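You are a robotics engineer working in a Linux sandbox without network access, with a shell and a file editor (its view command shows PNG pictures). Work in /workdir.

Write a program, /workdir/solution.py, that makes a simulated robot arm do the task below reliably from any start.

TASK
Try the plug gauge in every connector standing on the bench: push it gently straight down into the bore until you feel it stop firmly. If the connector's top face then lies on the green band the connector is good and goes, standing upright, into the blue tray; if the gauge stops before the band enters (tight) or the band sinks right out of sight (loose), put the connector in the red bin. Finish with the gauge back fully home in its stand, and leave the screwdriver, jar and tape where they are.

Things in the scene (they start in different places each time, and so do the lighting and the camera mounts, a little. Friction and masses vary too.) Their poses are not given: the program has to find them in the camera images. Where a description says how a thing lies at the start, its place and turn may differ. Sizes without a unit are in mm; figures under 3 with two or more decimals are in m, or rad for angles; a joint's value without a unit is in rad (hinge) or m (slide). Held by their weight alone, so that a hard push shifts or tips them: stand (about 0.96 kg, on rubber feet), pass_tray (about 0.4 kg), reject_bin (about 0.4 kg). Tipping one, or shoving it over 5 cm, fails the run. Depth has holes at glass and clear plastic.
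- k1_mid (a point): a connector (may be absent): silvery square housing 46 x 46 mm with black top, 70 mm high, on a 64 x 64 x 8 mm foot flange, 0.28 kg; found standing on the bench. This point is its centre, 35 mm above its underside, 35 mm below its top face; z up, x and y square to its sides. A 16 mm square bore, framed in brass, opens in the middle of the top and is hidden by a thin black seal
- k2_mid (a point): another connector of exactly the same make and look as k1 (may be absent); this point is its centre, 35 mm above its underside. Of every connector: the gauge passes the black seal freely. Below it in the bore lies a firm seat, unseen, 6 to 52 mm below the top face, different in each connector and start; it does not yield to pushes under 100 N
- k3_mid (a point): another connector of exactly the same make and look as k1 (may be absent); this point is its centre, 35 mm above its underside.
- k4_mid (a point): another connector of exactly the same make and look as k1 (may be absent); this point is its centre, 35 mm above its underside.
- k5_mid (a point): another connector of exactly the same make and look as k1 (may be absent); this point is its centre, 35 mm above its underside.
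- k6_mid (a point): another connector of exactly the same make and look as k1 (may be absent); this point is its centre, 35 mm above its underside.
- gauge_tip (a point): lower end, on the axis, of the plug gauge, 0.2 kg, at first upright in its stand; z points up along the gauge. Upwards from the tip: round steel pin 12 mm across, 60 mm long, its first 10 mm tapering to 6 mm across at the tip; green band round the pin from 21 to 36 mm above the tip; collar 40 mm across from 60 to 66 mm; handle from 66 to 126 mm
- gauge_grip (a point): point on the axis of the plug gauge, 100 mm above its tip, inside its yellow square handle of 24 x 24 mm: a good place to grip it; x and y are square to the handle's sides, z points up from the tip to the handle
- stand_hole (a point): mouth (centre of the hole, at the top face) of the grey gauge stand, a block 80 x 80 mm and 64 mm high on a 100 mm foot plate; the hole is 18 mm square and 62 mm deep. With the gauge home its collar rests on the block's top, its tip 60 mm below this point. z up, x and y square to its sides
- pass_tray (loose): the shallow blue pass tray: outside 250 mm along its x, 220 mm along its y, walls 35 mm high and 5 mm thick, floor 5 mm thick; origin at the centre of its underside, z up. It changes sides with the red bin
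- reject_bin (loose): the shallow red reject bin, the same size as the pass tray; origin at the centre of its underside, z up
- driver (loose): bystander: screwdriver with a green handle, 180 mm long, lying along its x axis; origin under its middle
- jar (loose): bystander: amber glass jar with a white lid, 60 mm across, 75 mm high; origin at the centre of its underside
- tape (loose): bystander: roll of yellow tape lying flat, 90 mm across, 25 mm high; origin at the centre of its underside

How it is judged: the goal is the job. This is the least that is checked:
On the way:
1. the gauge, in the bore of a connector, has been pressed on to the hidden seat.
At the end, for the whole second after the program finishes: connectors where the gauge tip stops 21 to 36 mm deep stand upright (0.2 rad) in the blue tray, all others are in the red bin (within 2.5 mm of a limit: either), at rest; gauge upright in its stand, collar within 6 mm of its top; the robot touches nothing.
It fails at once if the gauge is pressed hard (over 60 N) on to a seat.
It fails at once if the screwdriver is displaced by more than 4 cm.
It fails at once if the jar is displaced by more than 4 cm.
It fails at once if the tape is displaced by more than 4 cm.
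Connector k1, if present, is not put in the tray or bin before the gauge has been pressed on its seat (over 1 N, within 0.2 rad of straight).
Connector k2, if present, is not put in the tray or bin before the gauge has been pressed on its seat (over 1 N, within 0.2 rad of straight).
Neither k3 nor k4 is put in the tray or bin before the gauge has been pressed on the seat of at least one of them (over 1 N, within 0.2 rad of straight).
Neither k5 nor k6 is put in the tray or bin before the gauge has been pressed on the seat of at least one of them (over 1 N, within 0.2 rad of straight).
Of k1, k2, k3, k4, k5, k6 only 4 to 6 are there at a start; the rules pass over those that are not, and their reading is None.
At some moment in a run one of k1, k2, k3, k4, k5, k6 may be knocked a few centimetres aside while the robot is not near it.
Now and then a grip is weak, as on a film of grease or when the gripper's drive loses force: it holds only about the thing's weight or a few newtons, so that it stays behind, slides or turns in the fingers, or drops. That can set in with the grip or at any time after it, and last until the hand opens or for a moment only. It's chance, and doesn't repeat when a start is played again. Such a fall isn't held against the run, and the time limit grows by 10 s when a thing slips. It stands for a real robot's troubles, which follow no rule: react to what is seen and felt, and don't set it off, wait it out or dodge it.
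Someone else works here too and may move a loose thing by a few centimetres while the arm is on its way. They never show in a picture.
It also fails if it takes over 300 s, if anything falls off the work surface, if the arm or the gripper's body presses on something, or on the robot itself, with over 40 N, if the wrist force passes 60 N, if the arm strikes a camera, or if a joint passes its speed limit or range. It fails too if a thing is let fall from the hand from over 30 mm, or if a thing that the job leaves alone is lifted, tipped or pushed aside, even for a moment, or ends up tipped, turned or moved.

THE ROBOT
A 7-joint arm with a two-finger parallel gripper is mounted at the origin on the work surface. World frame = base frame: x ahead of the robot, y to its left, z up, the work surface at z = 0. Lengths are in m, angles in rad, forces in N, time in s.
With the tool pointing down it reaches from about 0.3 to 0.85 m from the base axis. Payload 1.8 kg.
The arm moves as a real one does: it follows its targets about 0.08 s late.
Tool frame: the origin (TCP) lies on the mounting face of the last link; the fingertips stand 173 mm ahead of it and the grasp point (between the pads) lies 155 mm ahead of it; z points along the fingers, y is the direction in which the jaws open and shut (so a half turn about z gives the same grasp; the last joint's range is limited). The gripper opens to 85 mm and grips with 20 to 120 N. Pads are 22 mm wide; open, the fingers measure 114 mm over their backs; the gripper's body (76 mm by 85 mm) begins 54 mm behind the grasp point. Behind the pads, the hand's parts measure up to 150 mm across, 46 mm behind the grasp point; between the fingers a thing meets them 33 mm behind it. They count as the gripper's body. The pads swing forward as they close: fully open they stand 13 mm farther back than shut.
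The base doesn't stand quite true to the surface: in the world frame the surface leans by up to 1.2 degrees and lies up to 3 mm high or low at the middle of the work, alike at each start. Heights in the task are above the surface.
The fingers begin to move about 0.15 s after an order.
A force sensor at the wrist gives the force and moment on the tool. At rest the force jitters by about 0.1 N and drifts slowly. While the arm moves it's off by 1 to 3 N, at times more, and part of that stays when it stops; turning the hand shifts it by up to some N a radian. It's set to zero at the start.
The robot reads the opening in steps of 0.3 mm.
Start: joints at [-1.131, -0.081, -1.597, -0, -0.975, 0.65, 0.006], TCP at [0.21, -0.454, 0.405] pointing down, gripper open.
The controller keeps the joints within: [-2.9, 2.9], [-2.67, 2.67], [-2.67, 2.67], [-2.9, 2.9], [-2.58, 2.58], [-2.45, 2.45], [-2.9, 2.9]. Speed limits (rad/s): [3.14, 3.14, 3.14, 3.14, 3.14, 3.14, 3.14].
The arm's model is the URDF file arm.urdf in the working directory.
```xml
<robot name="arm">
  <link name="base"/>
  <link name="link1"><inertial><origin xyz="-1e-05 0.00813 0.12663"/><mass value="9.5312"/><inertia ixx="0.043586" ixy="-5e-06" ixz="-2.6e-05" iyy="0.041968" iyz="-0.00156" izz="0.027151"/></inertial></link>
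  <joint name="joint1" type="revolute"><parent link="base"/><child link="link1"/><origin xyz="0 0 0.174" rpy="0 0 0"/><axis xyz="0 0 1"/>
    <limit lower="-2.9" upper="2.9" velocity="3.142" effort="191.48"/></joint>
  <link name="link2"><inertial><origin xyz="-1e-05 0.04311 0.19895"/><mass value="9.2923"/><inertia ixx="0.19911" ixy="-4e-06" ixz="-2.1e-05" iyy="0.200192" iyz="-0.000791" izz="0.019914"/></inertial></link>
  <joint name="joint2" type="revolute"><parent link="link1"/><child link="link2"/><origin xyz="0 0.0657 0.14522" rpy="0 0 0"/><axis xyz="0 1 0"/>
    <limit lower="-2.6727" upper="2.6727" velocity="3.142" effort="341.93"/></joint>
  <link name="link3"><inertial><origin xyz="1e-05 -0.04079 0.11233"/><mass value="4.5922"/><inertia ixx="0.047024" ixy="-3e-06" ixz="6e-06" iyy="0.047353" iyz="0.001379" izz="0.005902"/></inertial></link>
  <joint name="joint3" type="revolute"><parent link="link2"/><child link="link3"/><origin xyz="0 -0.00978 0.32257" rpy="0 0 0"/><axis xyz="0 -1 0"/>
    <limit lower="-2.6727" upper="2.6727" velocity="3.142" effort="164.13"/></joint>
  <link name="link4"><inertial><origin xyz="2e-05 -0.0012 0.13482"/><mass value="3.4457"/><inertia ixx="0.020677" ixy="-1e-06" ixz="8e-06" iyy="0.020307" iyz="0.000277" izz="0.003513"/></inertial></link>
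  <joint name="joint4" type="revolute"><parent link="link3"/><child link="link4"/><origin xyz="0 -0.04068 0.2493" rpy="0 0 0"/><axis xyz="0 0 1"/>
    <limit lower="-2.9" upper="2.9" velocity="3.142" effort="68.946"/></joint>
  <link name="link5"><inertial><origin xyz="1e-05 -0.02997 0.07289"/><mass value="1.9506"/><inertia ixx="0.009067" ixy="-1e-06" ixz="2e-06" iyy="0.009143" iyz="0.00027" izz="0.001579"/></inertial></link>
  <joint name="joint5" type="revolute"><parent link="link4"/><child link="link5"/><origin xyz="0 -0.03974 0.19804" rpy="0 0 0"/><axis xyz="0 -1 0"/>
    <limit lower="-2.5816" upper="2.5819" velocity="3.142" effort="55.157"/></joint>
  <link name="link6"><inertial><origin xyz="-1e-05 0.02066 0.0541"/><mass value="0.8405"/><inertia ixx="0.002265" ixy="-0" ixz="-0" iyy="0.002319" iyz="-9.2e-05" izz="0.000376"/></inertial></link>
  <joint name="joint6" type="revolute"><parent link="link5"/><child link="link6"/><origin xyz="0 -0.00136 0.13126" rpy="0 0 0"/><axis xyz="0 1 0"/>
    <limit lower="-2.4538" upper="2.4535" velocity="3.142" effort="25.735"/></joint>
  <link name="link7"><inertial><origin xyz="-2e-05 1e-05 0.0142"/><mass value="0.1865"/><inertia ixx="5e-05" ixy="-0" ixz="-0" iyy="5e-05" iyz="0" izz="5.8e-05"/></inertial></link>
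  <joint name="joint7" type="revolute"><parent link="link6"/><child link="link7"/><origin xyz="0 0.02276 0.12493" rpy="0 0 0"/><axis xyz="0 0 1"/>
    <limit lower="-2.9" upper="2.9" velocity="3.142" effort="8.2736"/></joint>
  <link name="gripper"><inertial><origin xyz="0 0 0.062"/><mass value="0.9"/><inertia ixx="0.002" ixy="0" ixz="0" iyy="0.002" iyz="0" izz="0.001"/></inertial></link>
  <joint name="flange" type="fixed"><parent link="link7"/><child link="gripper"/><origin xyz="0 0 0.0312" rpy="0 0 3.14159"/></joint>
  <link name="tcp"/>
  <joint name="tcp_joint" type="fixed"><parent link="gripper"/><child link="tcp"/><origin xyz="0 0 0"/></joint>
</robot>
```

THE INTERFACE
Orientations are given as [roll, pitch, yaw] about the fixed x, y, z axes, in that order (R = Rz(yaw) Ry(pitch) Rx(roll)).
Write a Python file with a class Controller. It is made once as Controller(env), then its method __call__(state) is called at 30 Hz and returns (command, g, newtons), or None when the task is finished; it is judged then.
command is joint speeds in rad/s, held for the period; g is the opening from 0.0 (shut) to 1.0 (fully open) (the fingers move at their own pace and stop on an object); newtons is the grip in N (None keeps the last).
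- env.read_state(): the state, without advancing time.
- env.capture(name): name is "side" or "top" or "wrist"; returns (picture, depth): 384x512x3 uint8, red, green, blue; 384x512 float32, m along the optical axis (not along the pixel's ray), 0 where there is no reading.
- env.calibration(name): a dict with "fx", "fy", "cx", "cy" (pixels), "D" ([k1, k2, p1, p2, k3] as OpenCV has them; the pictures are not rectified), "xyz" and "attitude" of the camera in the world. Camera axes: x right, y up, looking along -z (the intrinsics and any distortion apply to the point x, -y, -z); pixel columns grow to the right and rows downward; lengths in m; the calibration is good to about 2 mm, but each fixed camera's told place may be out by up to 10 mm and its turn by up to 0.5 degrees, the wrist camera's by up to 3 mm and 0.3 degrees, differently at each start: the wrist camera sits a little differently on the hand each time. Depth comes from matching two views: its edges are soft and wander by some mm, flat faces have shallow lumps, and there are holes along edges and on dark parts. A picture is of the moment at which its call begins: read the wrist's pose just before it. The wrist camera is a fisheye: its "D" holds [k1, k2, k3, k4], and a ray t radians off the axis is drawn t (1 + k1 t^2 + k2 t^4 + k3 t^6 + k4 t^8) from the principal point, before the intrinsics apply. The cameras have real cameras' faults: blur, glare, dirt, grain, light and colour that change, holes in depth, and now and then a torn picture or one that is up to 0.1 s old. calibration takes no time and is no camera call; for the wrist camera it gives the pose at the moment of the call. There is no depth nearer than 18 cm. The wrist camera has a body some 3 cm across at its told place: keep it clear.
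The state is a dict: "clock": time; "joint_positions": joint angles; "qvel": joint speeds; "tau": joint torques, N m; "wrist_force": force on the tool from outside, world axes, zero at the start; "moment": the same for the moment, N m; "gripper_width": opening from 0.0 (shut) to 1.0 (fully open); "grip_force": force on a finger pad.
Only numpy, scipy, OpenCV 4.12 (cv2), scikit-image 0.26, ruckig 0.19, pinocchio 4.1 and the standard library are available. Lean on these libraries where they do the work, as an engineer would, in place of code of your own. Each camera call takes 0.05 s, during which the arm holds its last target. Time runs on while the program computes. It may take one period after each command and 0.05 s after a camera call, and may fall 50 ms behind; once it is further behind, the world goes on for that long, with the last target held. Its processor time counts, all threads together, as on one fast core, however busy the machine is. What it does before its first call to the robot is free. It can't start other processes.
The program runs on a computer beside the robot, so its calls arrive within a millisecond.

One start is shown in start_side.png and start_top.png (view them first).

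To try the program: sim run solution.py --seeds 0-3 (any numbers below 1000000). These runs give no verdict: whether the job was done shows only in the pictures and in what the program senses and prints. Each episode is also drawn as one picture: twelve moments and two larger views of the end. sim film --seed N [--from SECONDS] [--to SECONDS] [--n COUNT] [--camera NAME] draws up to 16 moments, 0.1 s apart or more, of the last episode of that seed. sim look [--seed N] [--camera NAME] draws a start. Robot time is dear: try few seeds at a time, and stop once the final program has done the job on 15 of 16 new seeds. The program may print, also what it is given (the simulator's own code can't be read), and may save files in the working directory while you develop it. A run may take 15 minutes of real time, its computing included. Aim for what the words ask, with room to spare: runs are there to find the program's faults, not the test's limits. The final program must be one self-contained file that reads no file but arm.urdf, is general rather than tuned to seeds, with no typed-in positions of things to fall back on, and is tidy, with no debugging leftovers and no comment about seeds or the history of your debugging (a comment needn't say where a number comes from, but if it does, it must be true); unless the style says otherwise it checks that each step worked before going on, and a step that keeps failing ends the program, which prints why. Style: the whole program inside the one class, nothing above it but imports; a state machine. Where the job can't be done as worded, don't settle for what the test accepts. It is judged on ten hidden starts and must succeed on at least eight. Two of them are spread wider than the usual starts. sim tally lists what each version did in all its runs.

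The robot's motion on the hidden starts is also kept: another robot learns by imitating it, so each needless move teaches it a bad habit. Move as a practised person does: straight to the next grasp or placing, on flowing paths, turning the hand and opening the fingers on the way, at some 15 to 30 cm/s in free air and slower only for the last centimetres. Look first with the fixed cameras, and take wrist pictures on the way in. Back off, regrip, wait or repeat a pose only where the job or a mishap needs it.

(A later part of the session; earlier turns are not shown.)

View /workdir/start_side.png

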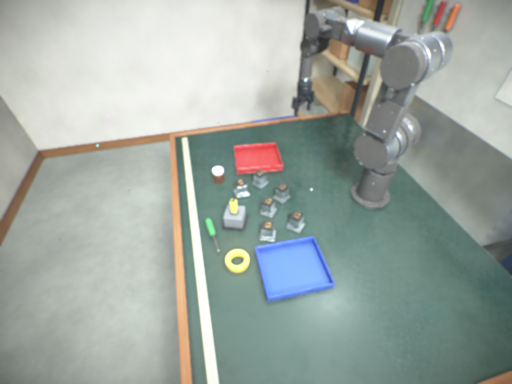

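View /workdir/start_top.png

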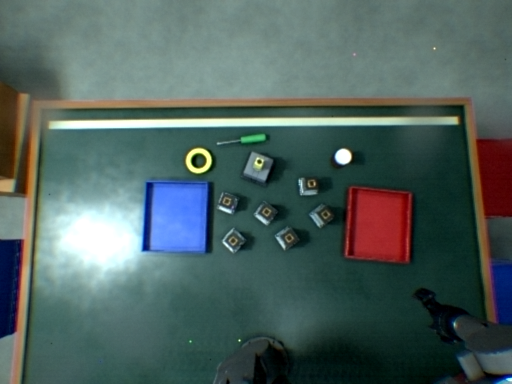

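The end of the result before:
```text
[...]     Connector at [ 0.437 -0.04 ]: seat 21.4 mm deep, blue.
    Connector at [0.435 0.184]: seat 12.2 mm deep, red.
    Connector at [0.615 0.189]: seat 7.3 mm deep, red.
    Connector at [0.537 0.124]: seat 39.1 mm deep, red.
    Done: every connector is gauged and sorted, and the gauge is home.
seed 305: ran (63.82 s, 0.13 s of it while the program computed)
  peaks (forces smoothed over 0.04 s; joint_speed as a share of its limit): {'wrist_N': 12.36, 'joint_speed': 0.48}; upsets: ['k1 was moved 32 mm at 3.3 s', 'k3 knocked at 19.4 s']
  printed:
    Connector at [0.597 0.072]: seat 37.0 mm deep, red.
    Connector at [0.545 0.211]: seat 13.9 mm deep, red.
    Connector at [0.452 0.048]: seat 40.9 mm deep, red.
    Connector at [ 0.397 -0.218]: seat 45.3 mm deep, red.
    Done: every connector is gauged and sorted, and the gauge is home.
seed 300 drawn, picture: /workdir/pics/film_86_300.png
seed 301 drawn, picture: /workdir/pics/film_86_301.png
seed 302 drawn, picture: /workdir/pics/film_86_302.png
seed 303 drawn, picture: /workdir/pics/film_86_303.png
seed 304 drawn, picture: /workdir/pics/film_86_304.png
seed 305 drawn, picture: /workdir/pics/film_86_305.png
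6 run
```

```bash
cd /workdir && cat > dev/ends.py <<'EOF'
import cv2,numpy as np,sys,glob,os
ims=[]
for s in sys.argv[1:]:
    im=cv2.imread(max(glob.glob(f'pics/film_*_{s}.png'),key=os.path.getmtime))[675:]
    im=np.hstack([im[:330,:600],im[70:400,600:]]); cv2.putText(im,s,(540,25),0,.8,(255,0,255),2); ims.append(im)
cv2.imwrite('pics/ends.png',np.vstack(ims))
EOF
python dev/ends.py 300 301 302 303 304 305
```

View /workdir/pics/ends.png

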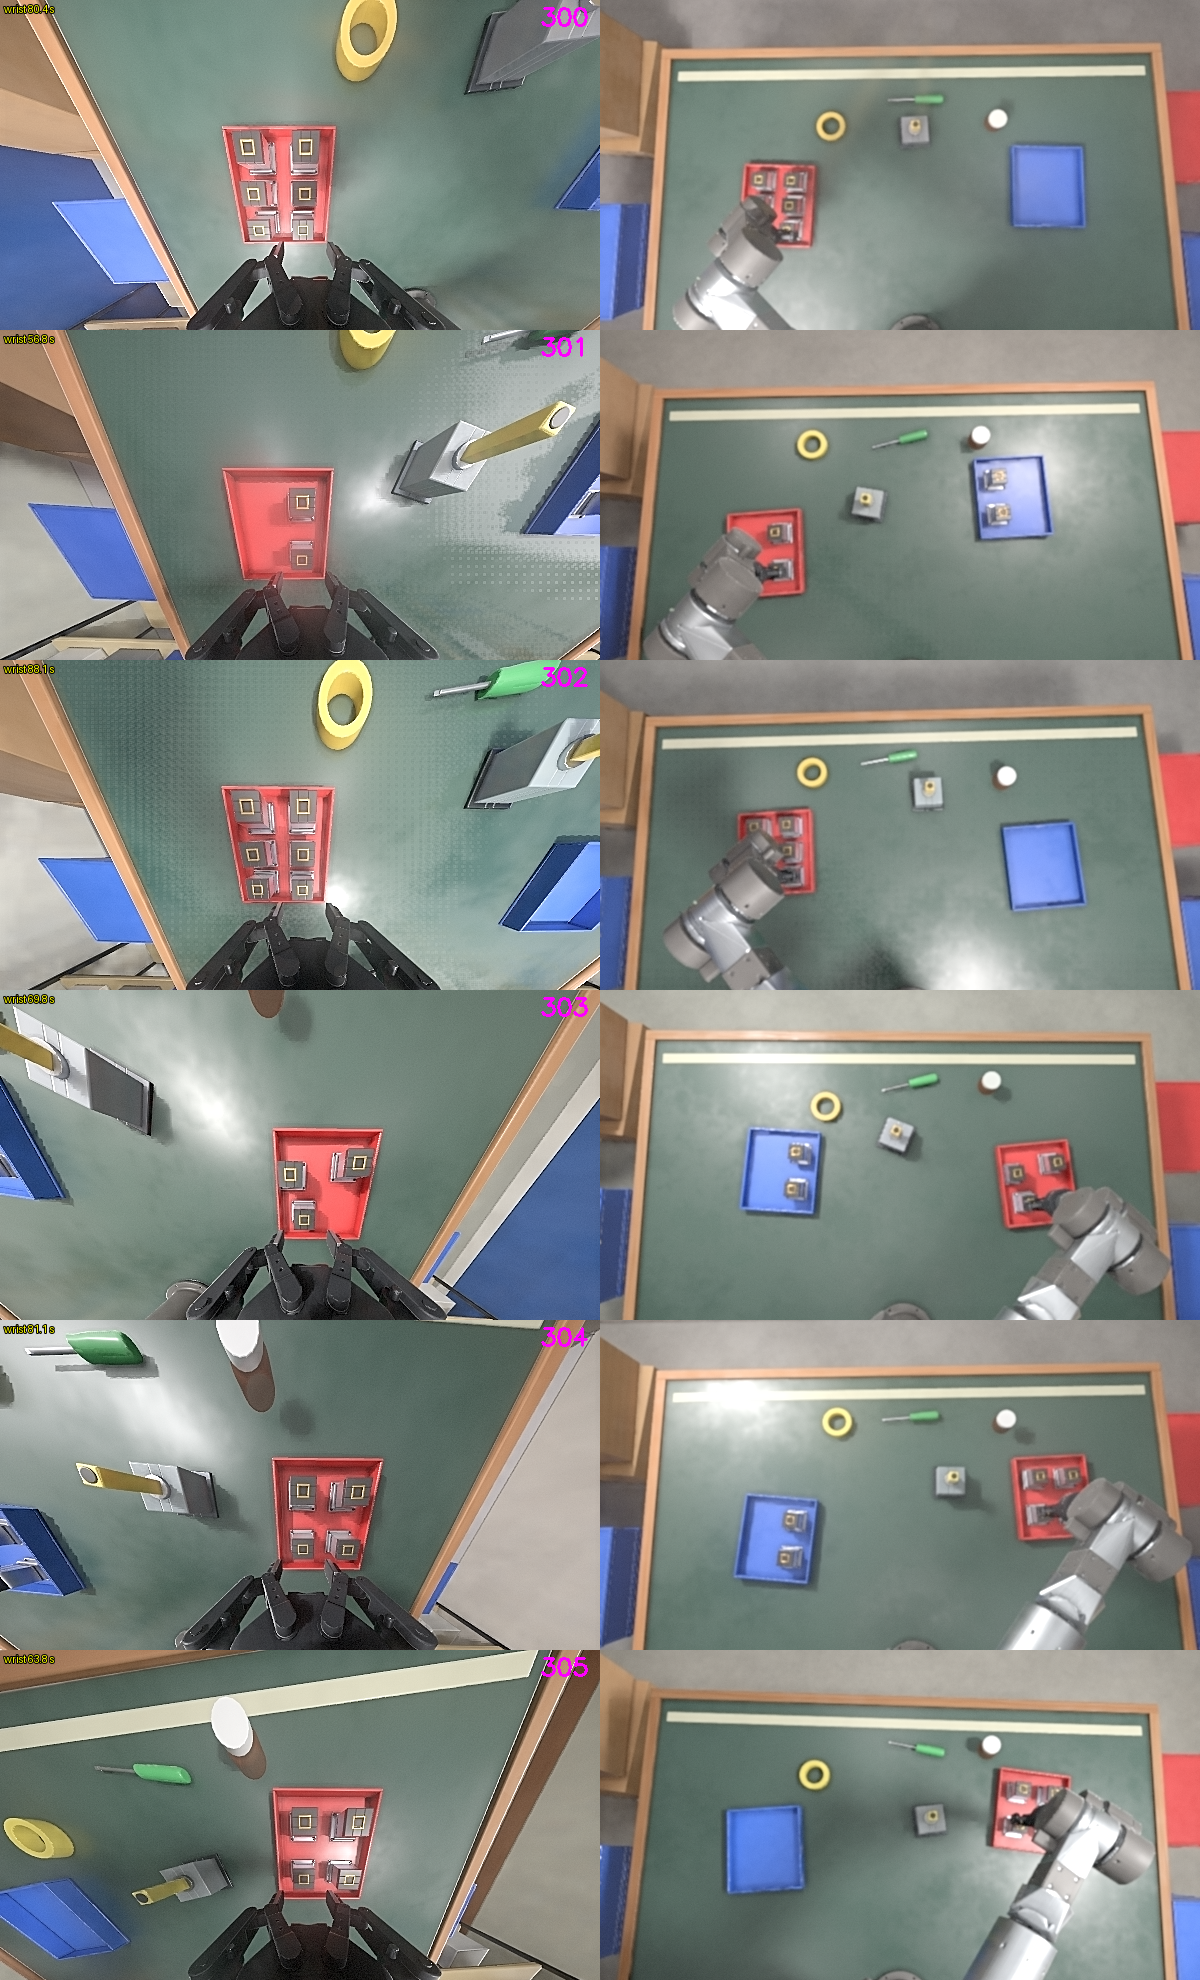

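```bash
cd /workdir && sim run solution.py --seeds 306-310 | grep -v drawn; python dev/ends.py 306 307 308 309 310
```

View /workdir/pics/ends.png

```text
seed 306: ran (73.31 s, 0.14 s of it while the program computed)
  peaks (forces smoothed over 0.04 s; joint_speed as a share of its limit): {'wrist_N': 11.01, 'joint_speed': 0.47}; upsets: ['k1 was moved 31 mm at 16.1 s']
  printed:
    Connector at [ 0.519 -0.223]: seat 45.5 mm deep, red.
    Connector at [ 0.449 -0.105]: seat 39.5 mm deep, red.
    Connector at [0.465 0.013]: seat 19.7 mm deep, red.
    Connector at [0.389 0.185]: seat 50.2 mm deep, red.
    Connector at [0.531 0.092]: seat 49.1 mm deep, red.
    Done: every connector is gauged and sorted, and the gauge is home.
seed 307: ran (72.33 s, 0.16 s of it while the program computed)
  peaks (forces smoothed over 0.04 s; joint_speed as a share of its limit): {'wrist_N': 12.81, 'joint_speed': 0.27}
  printed:
    Connector at [ 0.612 -0.238]: seat 10.2 mm deep, red.
    Connector at [ 0.428 -0.224]: seat 48.9 mm deep, red.
    Connector at [ 0.446 -0.097]: seat 36.7 mm deep, red.
    Connector at [0.435 0.009]: seat 50.2 mm deep, red.
    Connector at [0.493 0.181]: seat 11.5 mm deep, red.
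    Done: every connector is gauged and sorted, and the gauge is home.
seed 308: ran (68.84 s, 0.14 s of it while the program computed)
  peaks (forces smoothed over 0.04 s; joint_speed as a share of its limit): {'wrist_N': 12.77, 'joint_speed': 0.37}; upsets: ['k2 was moved 21 mm at 1.3 s', 'k3 knocked at 52.4 s']
  printed:
    Connector at [0.464 0.11 ]: seat 20.6 mm deep, red.
    Connector at [0.427 0.006]: seat 8.4 mm deep, red.
    Connector at [ 0.461 -0.14 ]: seat 36.7 mm deep, red.
    Connector at [ 0.535 -0.027]: seat 25.6 mm deep, blue.
    Connector at [ 0.632 -0.11 ]: seat 39.7 mm deep, red.
    Done: every connector is gauged and sorted, and the gauge is home.
seed 309: ran (91.71 s, 0.14 s of it while the program computed)
  peaks (forces smoothed over 0.04 s; joint_speed as a share of its limit): {'wrist_N': 14.67, 'joint_speed': 0.59}; upsets: ['k2 knocked at 41.2 s']
  printed:
    5.1 s, regrip: the grip on the gauge went weak
    Connector at [0.544 0.152]: seat 9.0 mm deep, red.
    11.0 s, try_connector: the gauge is slipping in the fingers
    Connector at [0.405 0.128]: seat 33.9 mm deep, blue.
    Connector at [0.427 0.006]: seat 44.3 mm deep, red.
    Connector at [ 0.467 -0.193]: seat 47.5 mm deep, red.
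    Connector at [ 0.631 -0.218]: seat 15.4 mm deep, red.
    Connector at [ 0.536 -0.016]: seat 10.5 mm deep, red.
    54.4 s, regrip: the grip went weak
    Done: every connector is gauged and sorted, and the gauge is home.
seed 310: ran (75.63 s, 0.28 s of it while the program computed)
  peaks (forces smoothed over 0.04 s; joint_speed as a share of its limit): {'wrist_N': 10.55, 'joint_speed': 0.56}
  printed:
    Connector at [ 0.604 -0.215]: seat 29.4 mm deep, blue.
    Connector at [ 0.458 -0.208]: seat 50.6 mm deep, red.
    Connector at [ 0.53  -0.099]: seat 18.4 mm deep, red.
    Connector at [0.512 0.008]: seat 44.6 mm deep, red.
    Connector at [0.495 0.194]: seat 17.5 mm deep, red.
    40.5 s, place_connector: the connector is not seen standing in the tray
    Done: every connector is gauged and sorted, and the gauge is home.
5 run
```

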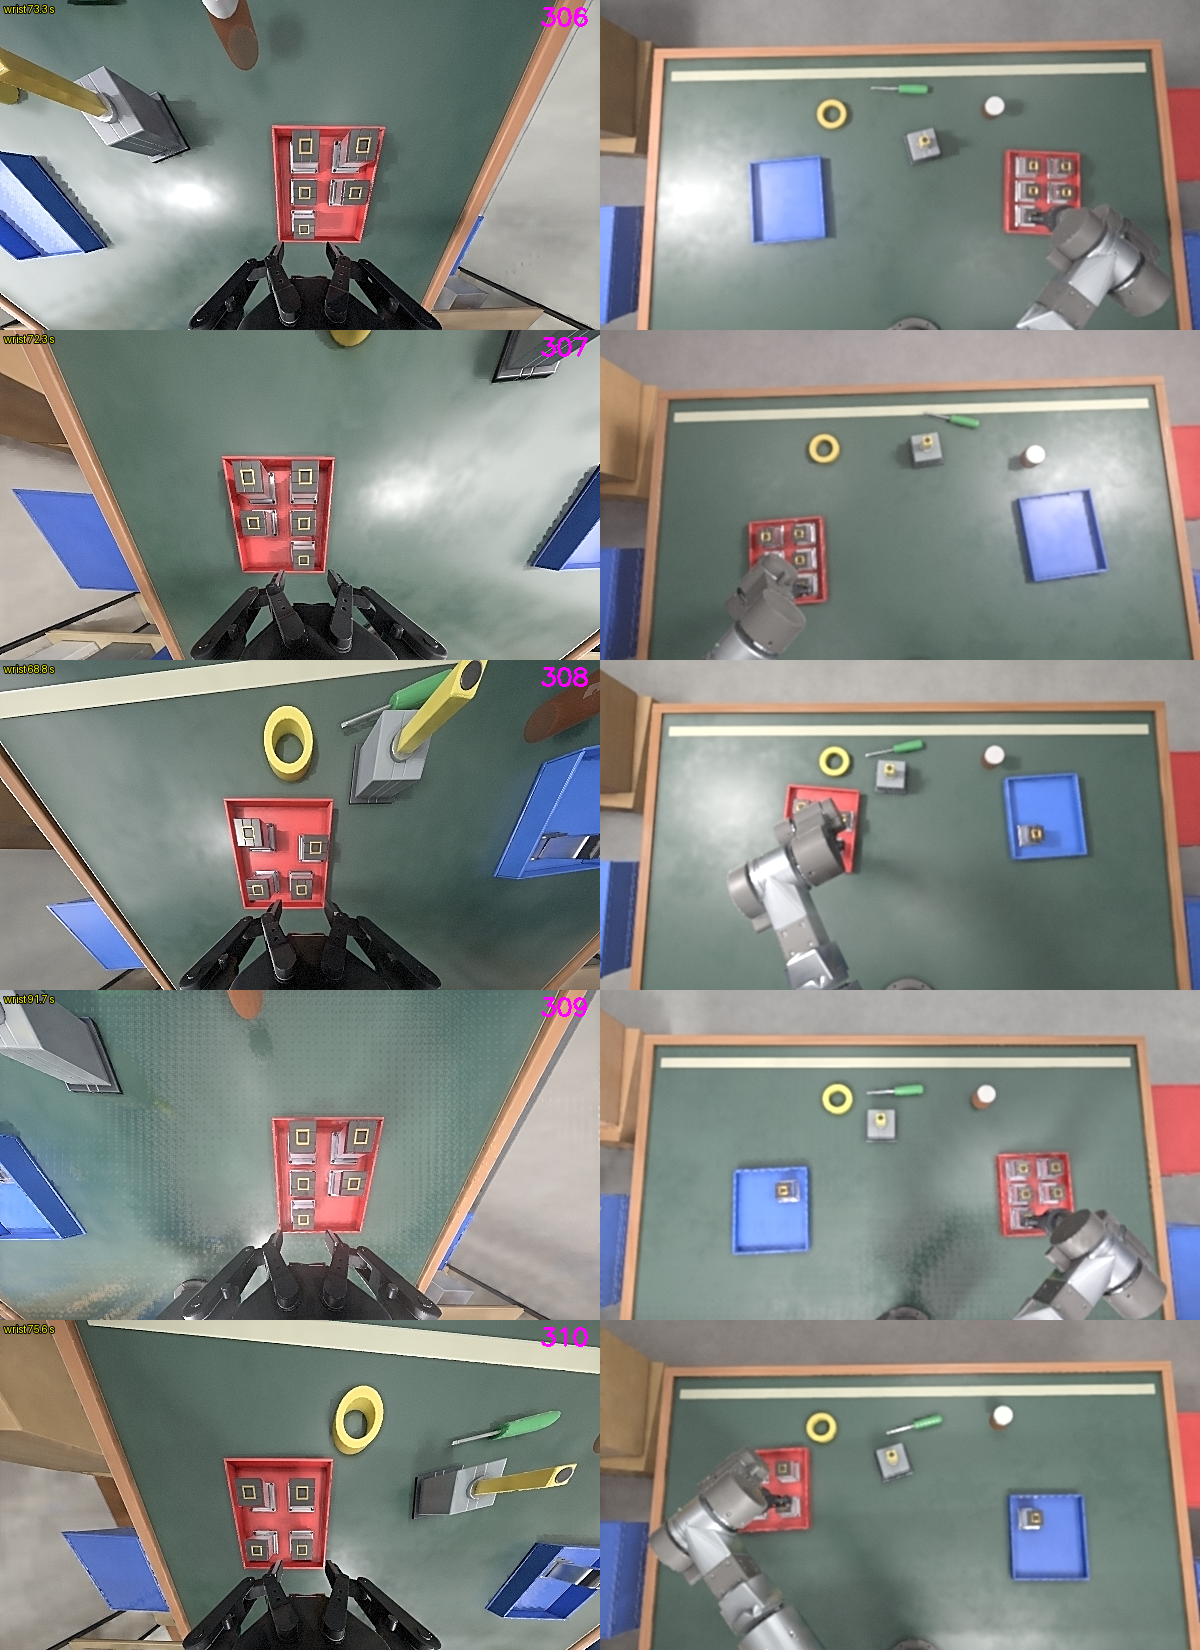

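```bash
cd /workdir && sim film --seed 310 --from 35 --to 42.5 --n 16 --camera wrist; cp $(ls -t pics/part_*_310.png | head -1) pics/p310.png; sim run solution.py --seeds 311-315 | grep -v drawn; python dev/ends.py 311 312 313 314 315
```

View /workdir/pics/p310.png

View /workdir/pics/ends.png

```text
picture: /workdir/pics/part_6_310.png
seed 311: ran (82.18 s, 0.14 s of it while the program computed)
  peaks (forces smoothed over 0.04 s; joint_speed as a share of its limit): {'wrist_N': 16.61, 'joint_speed': 0.38}; upsets: ['k3 knocked at 37.4 s']
  printed:
    Connector at [ 0.619 -0.21 ]: seat 22.3 mm deep, blue.
    Connector at [ 0.43  -0.088]: seat 48.8 mm deep, red.
    Connector at [ 0.484 -0.002]: seat 42.6 mm deep, red.
    Connector at [0.486 0.12 ]: seat 44.8 mm deep, red.
    Connector at [0.462 0.229]: seat 12.8 mm deep, red.
    Connector at [0.594 0.218]: seat 31.7 mm deep, blue.
    Done: every connector is gauged and sorted, and the gauge is home.
seed 312: ran (75.86 s, 0.14 s of it while the program computed)
  peaks (forces smoothed over 0.04 s; joint_speed as a share of its limit): {'wrist_N': 11.93, 'joint_speed': 0.32}; upsets: ['k1 was moved 31 mm at 2.2 s', 'k2 knocked at 22.1 s']
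  printed:
    Connector at [0.536 0.219]: seat 33.1 mm deep, blue.
    Connector at [0.518 0.106]: seat 30.4 mm deep, blue.
    Connector at [ 0.505 -0.001]: seat 17.2 mm deep, red.
    Connector at [ 0.476 -0.122]: seat 12.5 mm deep, red.
    Connector at [ 0.54  -0.243]: seat 17.9 mm deep, red.
    Connector at [ 0.645 -0.196]: seat 37.7 mm deep, red.
    Done: every connector is gauged and sorted, and the gauge is home.
seed 313: ran (57.69 s, 0.14 s of it while the program computed)
  peaks (forces smoothed over 0.04 s; joint_speed as a share of its limit): {'wrist_N': 10.11, 'joint_speed': 0.4}; upsets: ['k1 was moved 16 mm at 1.4 s']
  printed:
    Connector at [0.529 0.188]: seat 10.5 mm deep, red.
    Connector at [ 0.437 -0.19 ]: seat 47.1 mm deep, red.
    Connector at [ 0.526 -0.134]: seat 32.9 mm deep, blue.
    Connector at [ 0.613 -0.026]: seat 22.0 mm deep, blue.
    Done: every connector is gauged and sorted, and the gauge is home.
seed 314: ran (66.74 s, 0.14 s of it while the program computed)
  peaks (forces smoothed over 0.04 s; joint_speed as a share of its limit): {'wrist_N': 11.61, 'joint_speed': 0.58}; upsets: ['k1 was moved 18 mm at 2.2 s', 'k4 knocked at 38.8 s']
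  printed:
    Connector at [ 0.52  -0.232]: seat 14.3 mm deep, red.
    Connector at [ 0.512 -0.134]: seat 6.4 mm deep, red.
    Connector at [0.438 0.015]: seat 24.5 mm deep, blue.
    Connector at [0.579 0.095]: seat 38.5 mm deep, red.
    Connector at [ 0.565 -0.009]: seat 26.3 mm deep, blue.
    Done: every connector is gauged and sorted, and the gauge is home.
seed 315: ran (84.43 s, 0.14 s of it while the program computed)
  peaks (forces smoothed over 0.04 s; joint_speed as a share of its limit): {'wrist_N': 15.14, 'joint_speed': 0.45}; upsets: ['k4 knocked at 62.1 s']
  printed:
    Connector at [ 0.549 -0.137]: seat 48.0 mm deep, red.
    Connector at [ 0.406 -0.148]: seat 49.7 mm deep, red.
    Connector at [0.421 0.02 ]: seat 35.9 mm deep, blue.
    Connector at [0.439 0.155]: seat 50.8 mm deep, red.
    Connector at [0.517 0.028]: seat 8.9 mm deep, red.
    Connector at [0.649 0.07 ]: seat 11.8 mm deep, red.
    Done: every connector is gauged and sorted, and the gauge is home.
5 run
```

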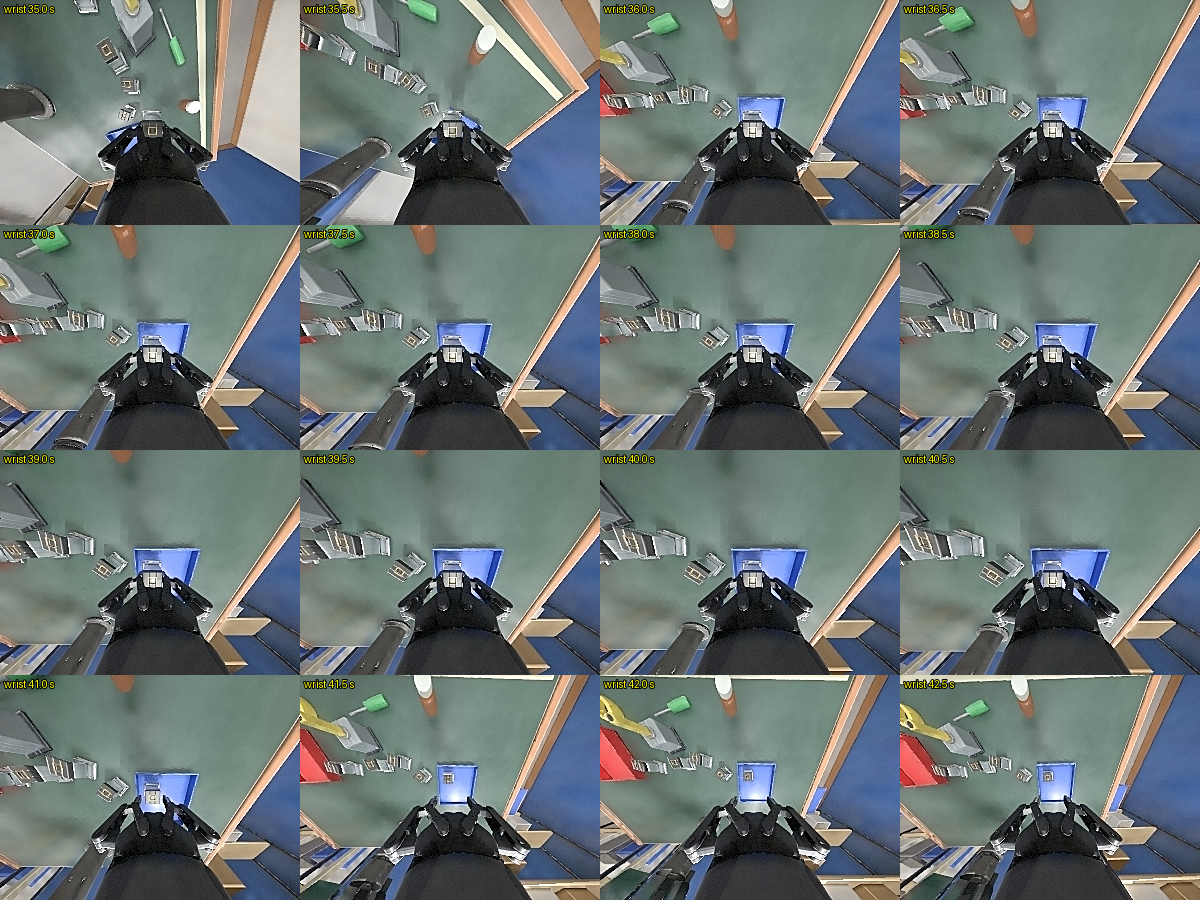

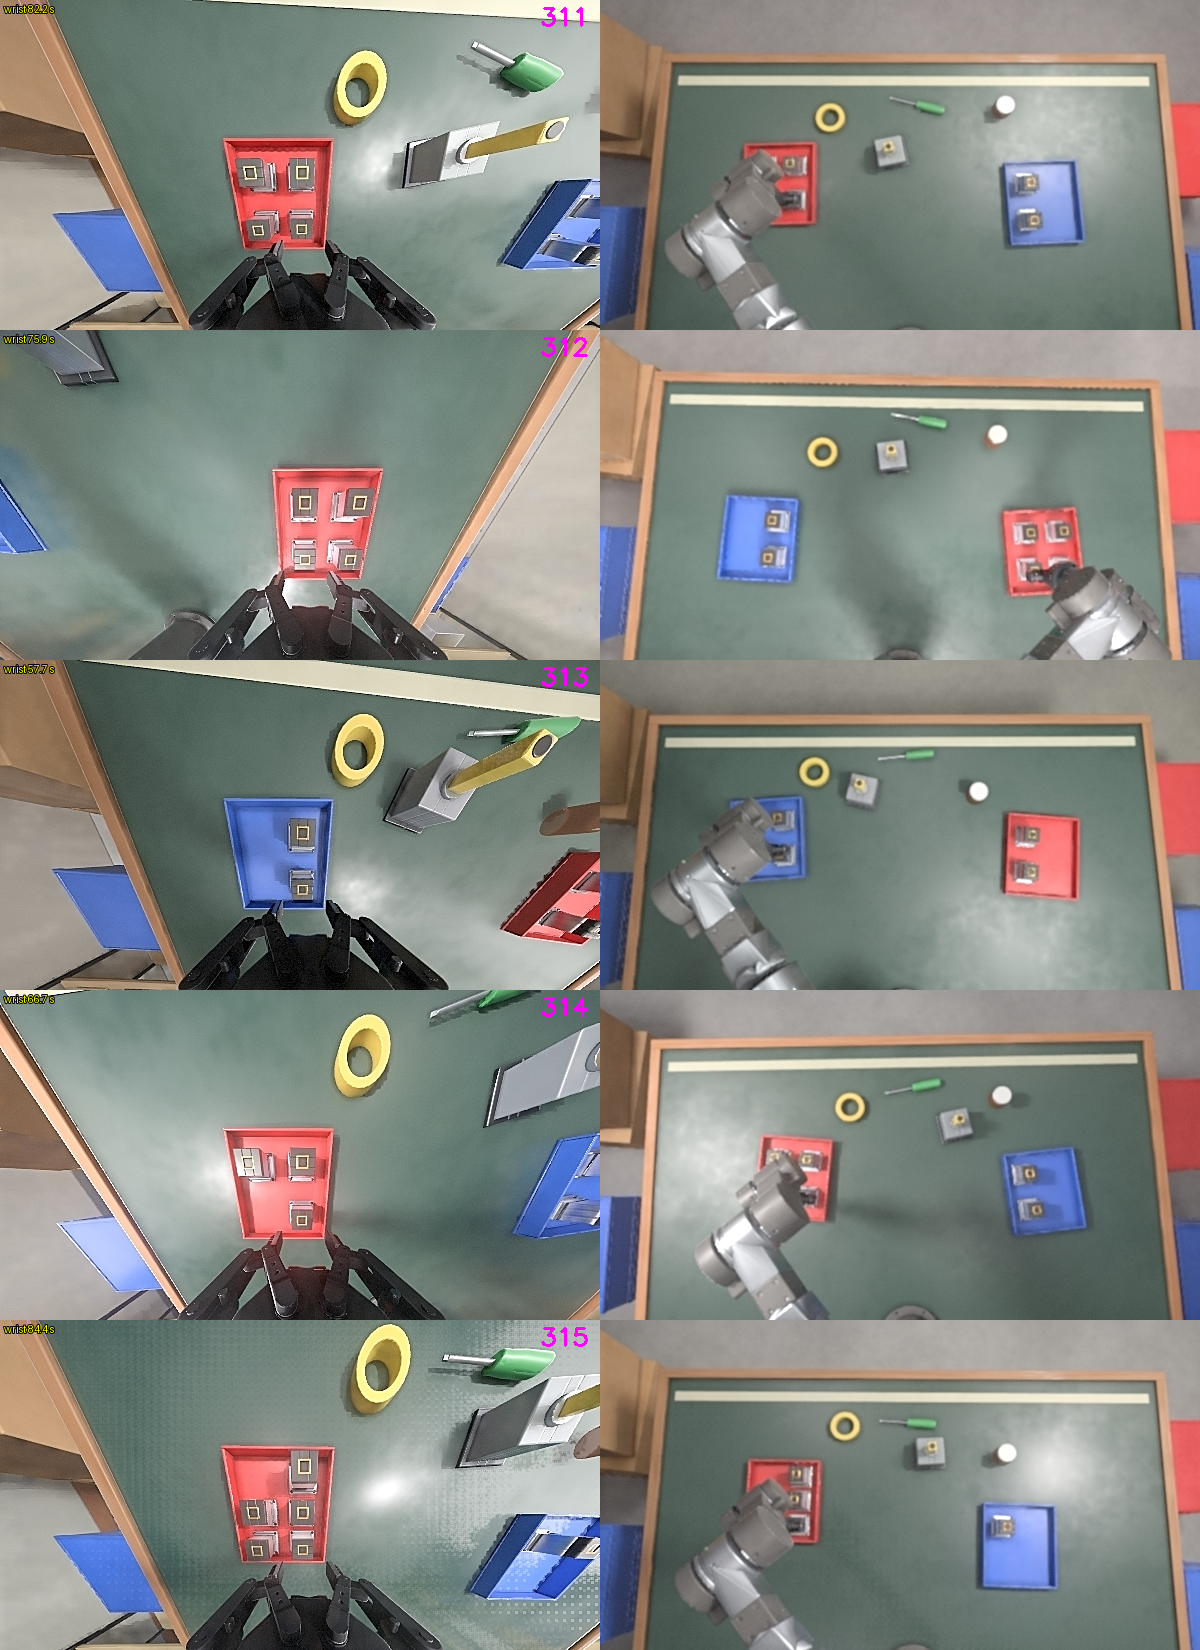

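```bash
cd /workdir && md5sum solution.py; grep -n -i "seed\|dbg\|debug\|open(" solution.py; sim tally | tail -30
```

```text
cd99df79c4ebf92d35cdb1711607f661  solution.py
versions 1-7: 18 runs
version 8, dev/logged.py: 4 runs, on seeds 9-12; peak wrist force 13 N, highest fall 0 mm, largest shift of a thing to be left alone 0 mm
version 9, dev/logged.py: 4 runs, on seeds 0-3; peak wrist force 54 N, highest fall 110 mm, largest shift of a thing to be left alone 0 mm
version 10, dev/logged.py: 4 runs, on seeds 0-3; peak wrist force 51 N, highest fall 43 mm, largest shift of a thing to be left alone 0 mm
version 11, dev/logged.py: 5 runs, on seeds 0-4; peak wrist force 18 N, highest fall 58 mm, largest shift of a thing to be left alone 0 mm
version 12, dev/logged.py: 4 runs, on seeds 0-3; peak wrist force 9 N, highest fall 1 mm, largest shift of a thing to be left alone 0 mm
version 13, dev/logged.py: 8 runs, on seeds 20-27; peak wrist force 15 N, highest fall 0 mm, largest shift of a thing to be left alone 0 mm
version 14, dev/logged.py: 4 runs, on seeds 0-3; peak wrist force 16 N, highest fall 82 mm, largest shift of a thing to be left alone 3 mm
version 15, dev/logged.py: 2 runs, on seeds 4-5; peak wrist force 8 N, highest fall 0 mm, largest shift of a thing to be left alone 0 mm
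version 16, solution.py: 10 runs, on seeds 100-109; peak wrist force 13 N, highest fall 0 mm, largest shift of a thing to be left alone 0 mm
version 17, dev/logged.py: 1 runs, on seeds 109; peak wrist force 14 N, highest fall 0 mm, largest shift of a thing to be left alone 0 mm
version 18, dev/survey_only.py: 16 runs, on seeds 200-215; peak wrist force 0 N, highest fall 0 mm, largest shift of a thing to be left alone 0 mm
version 19, solution.py as it stands: 16 runs, on seeds 300-315; peak wrist force 17 N, highest fall 0 mm, largest shift of a thing to be left alone 0 mm
```

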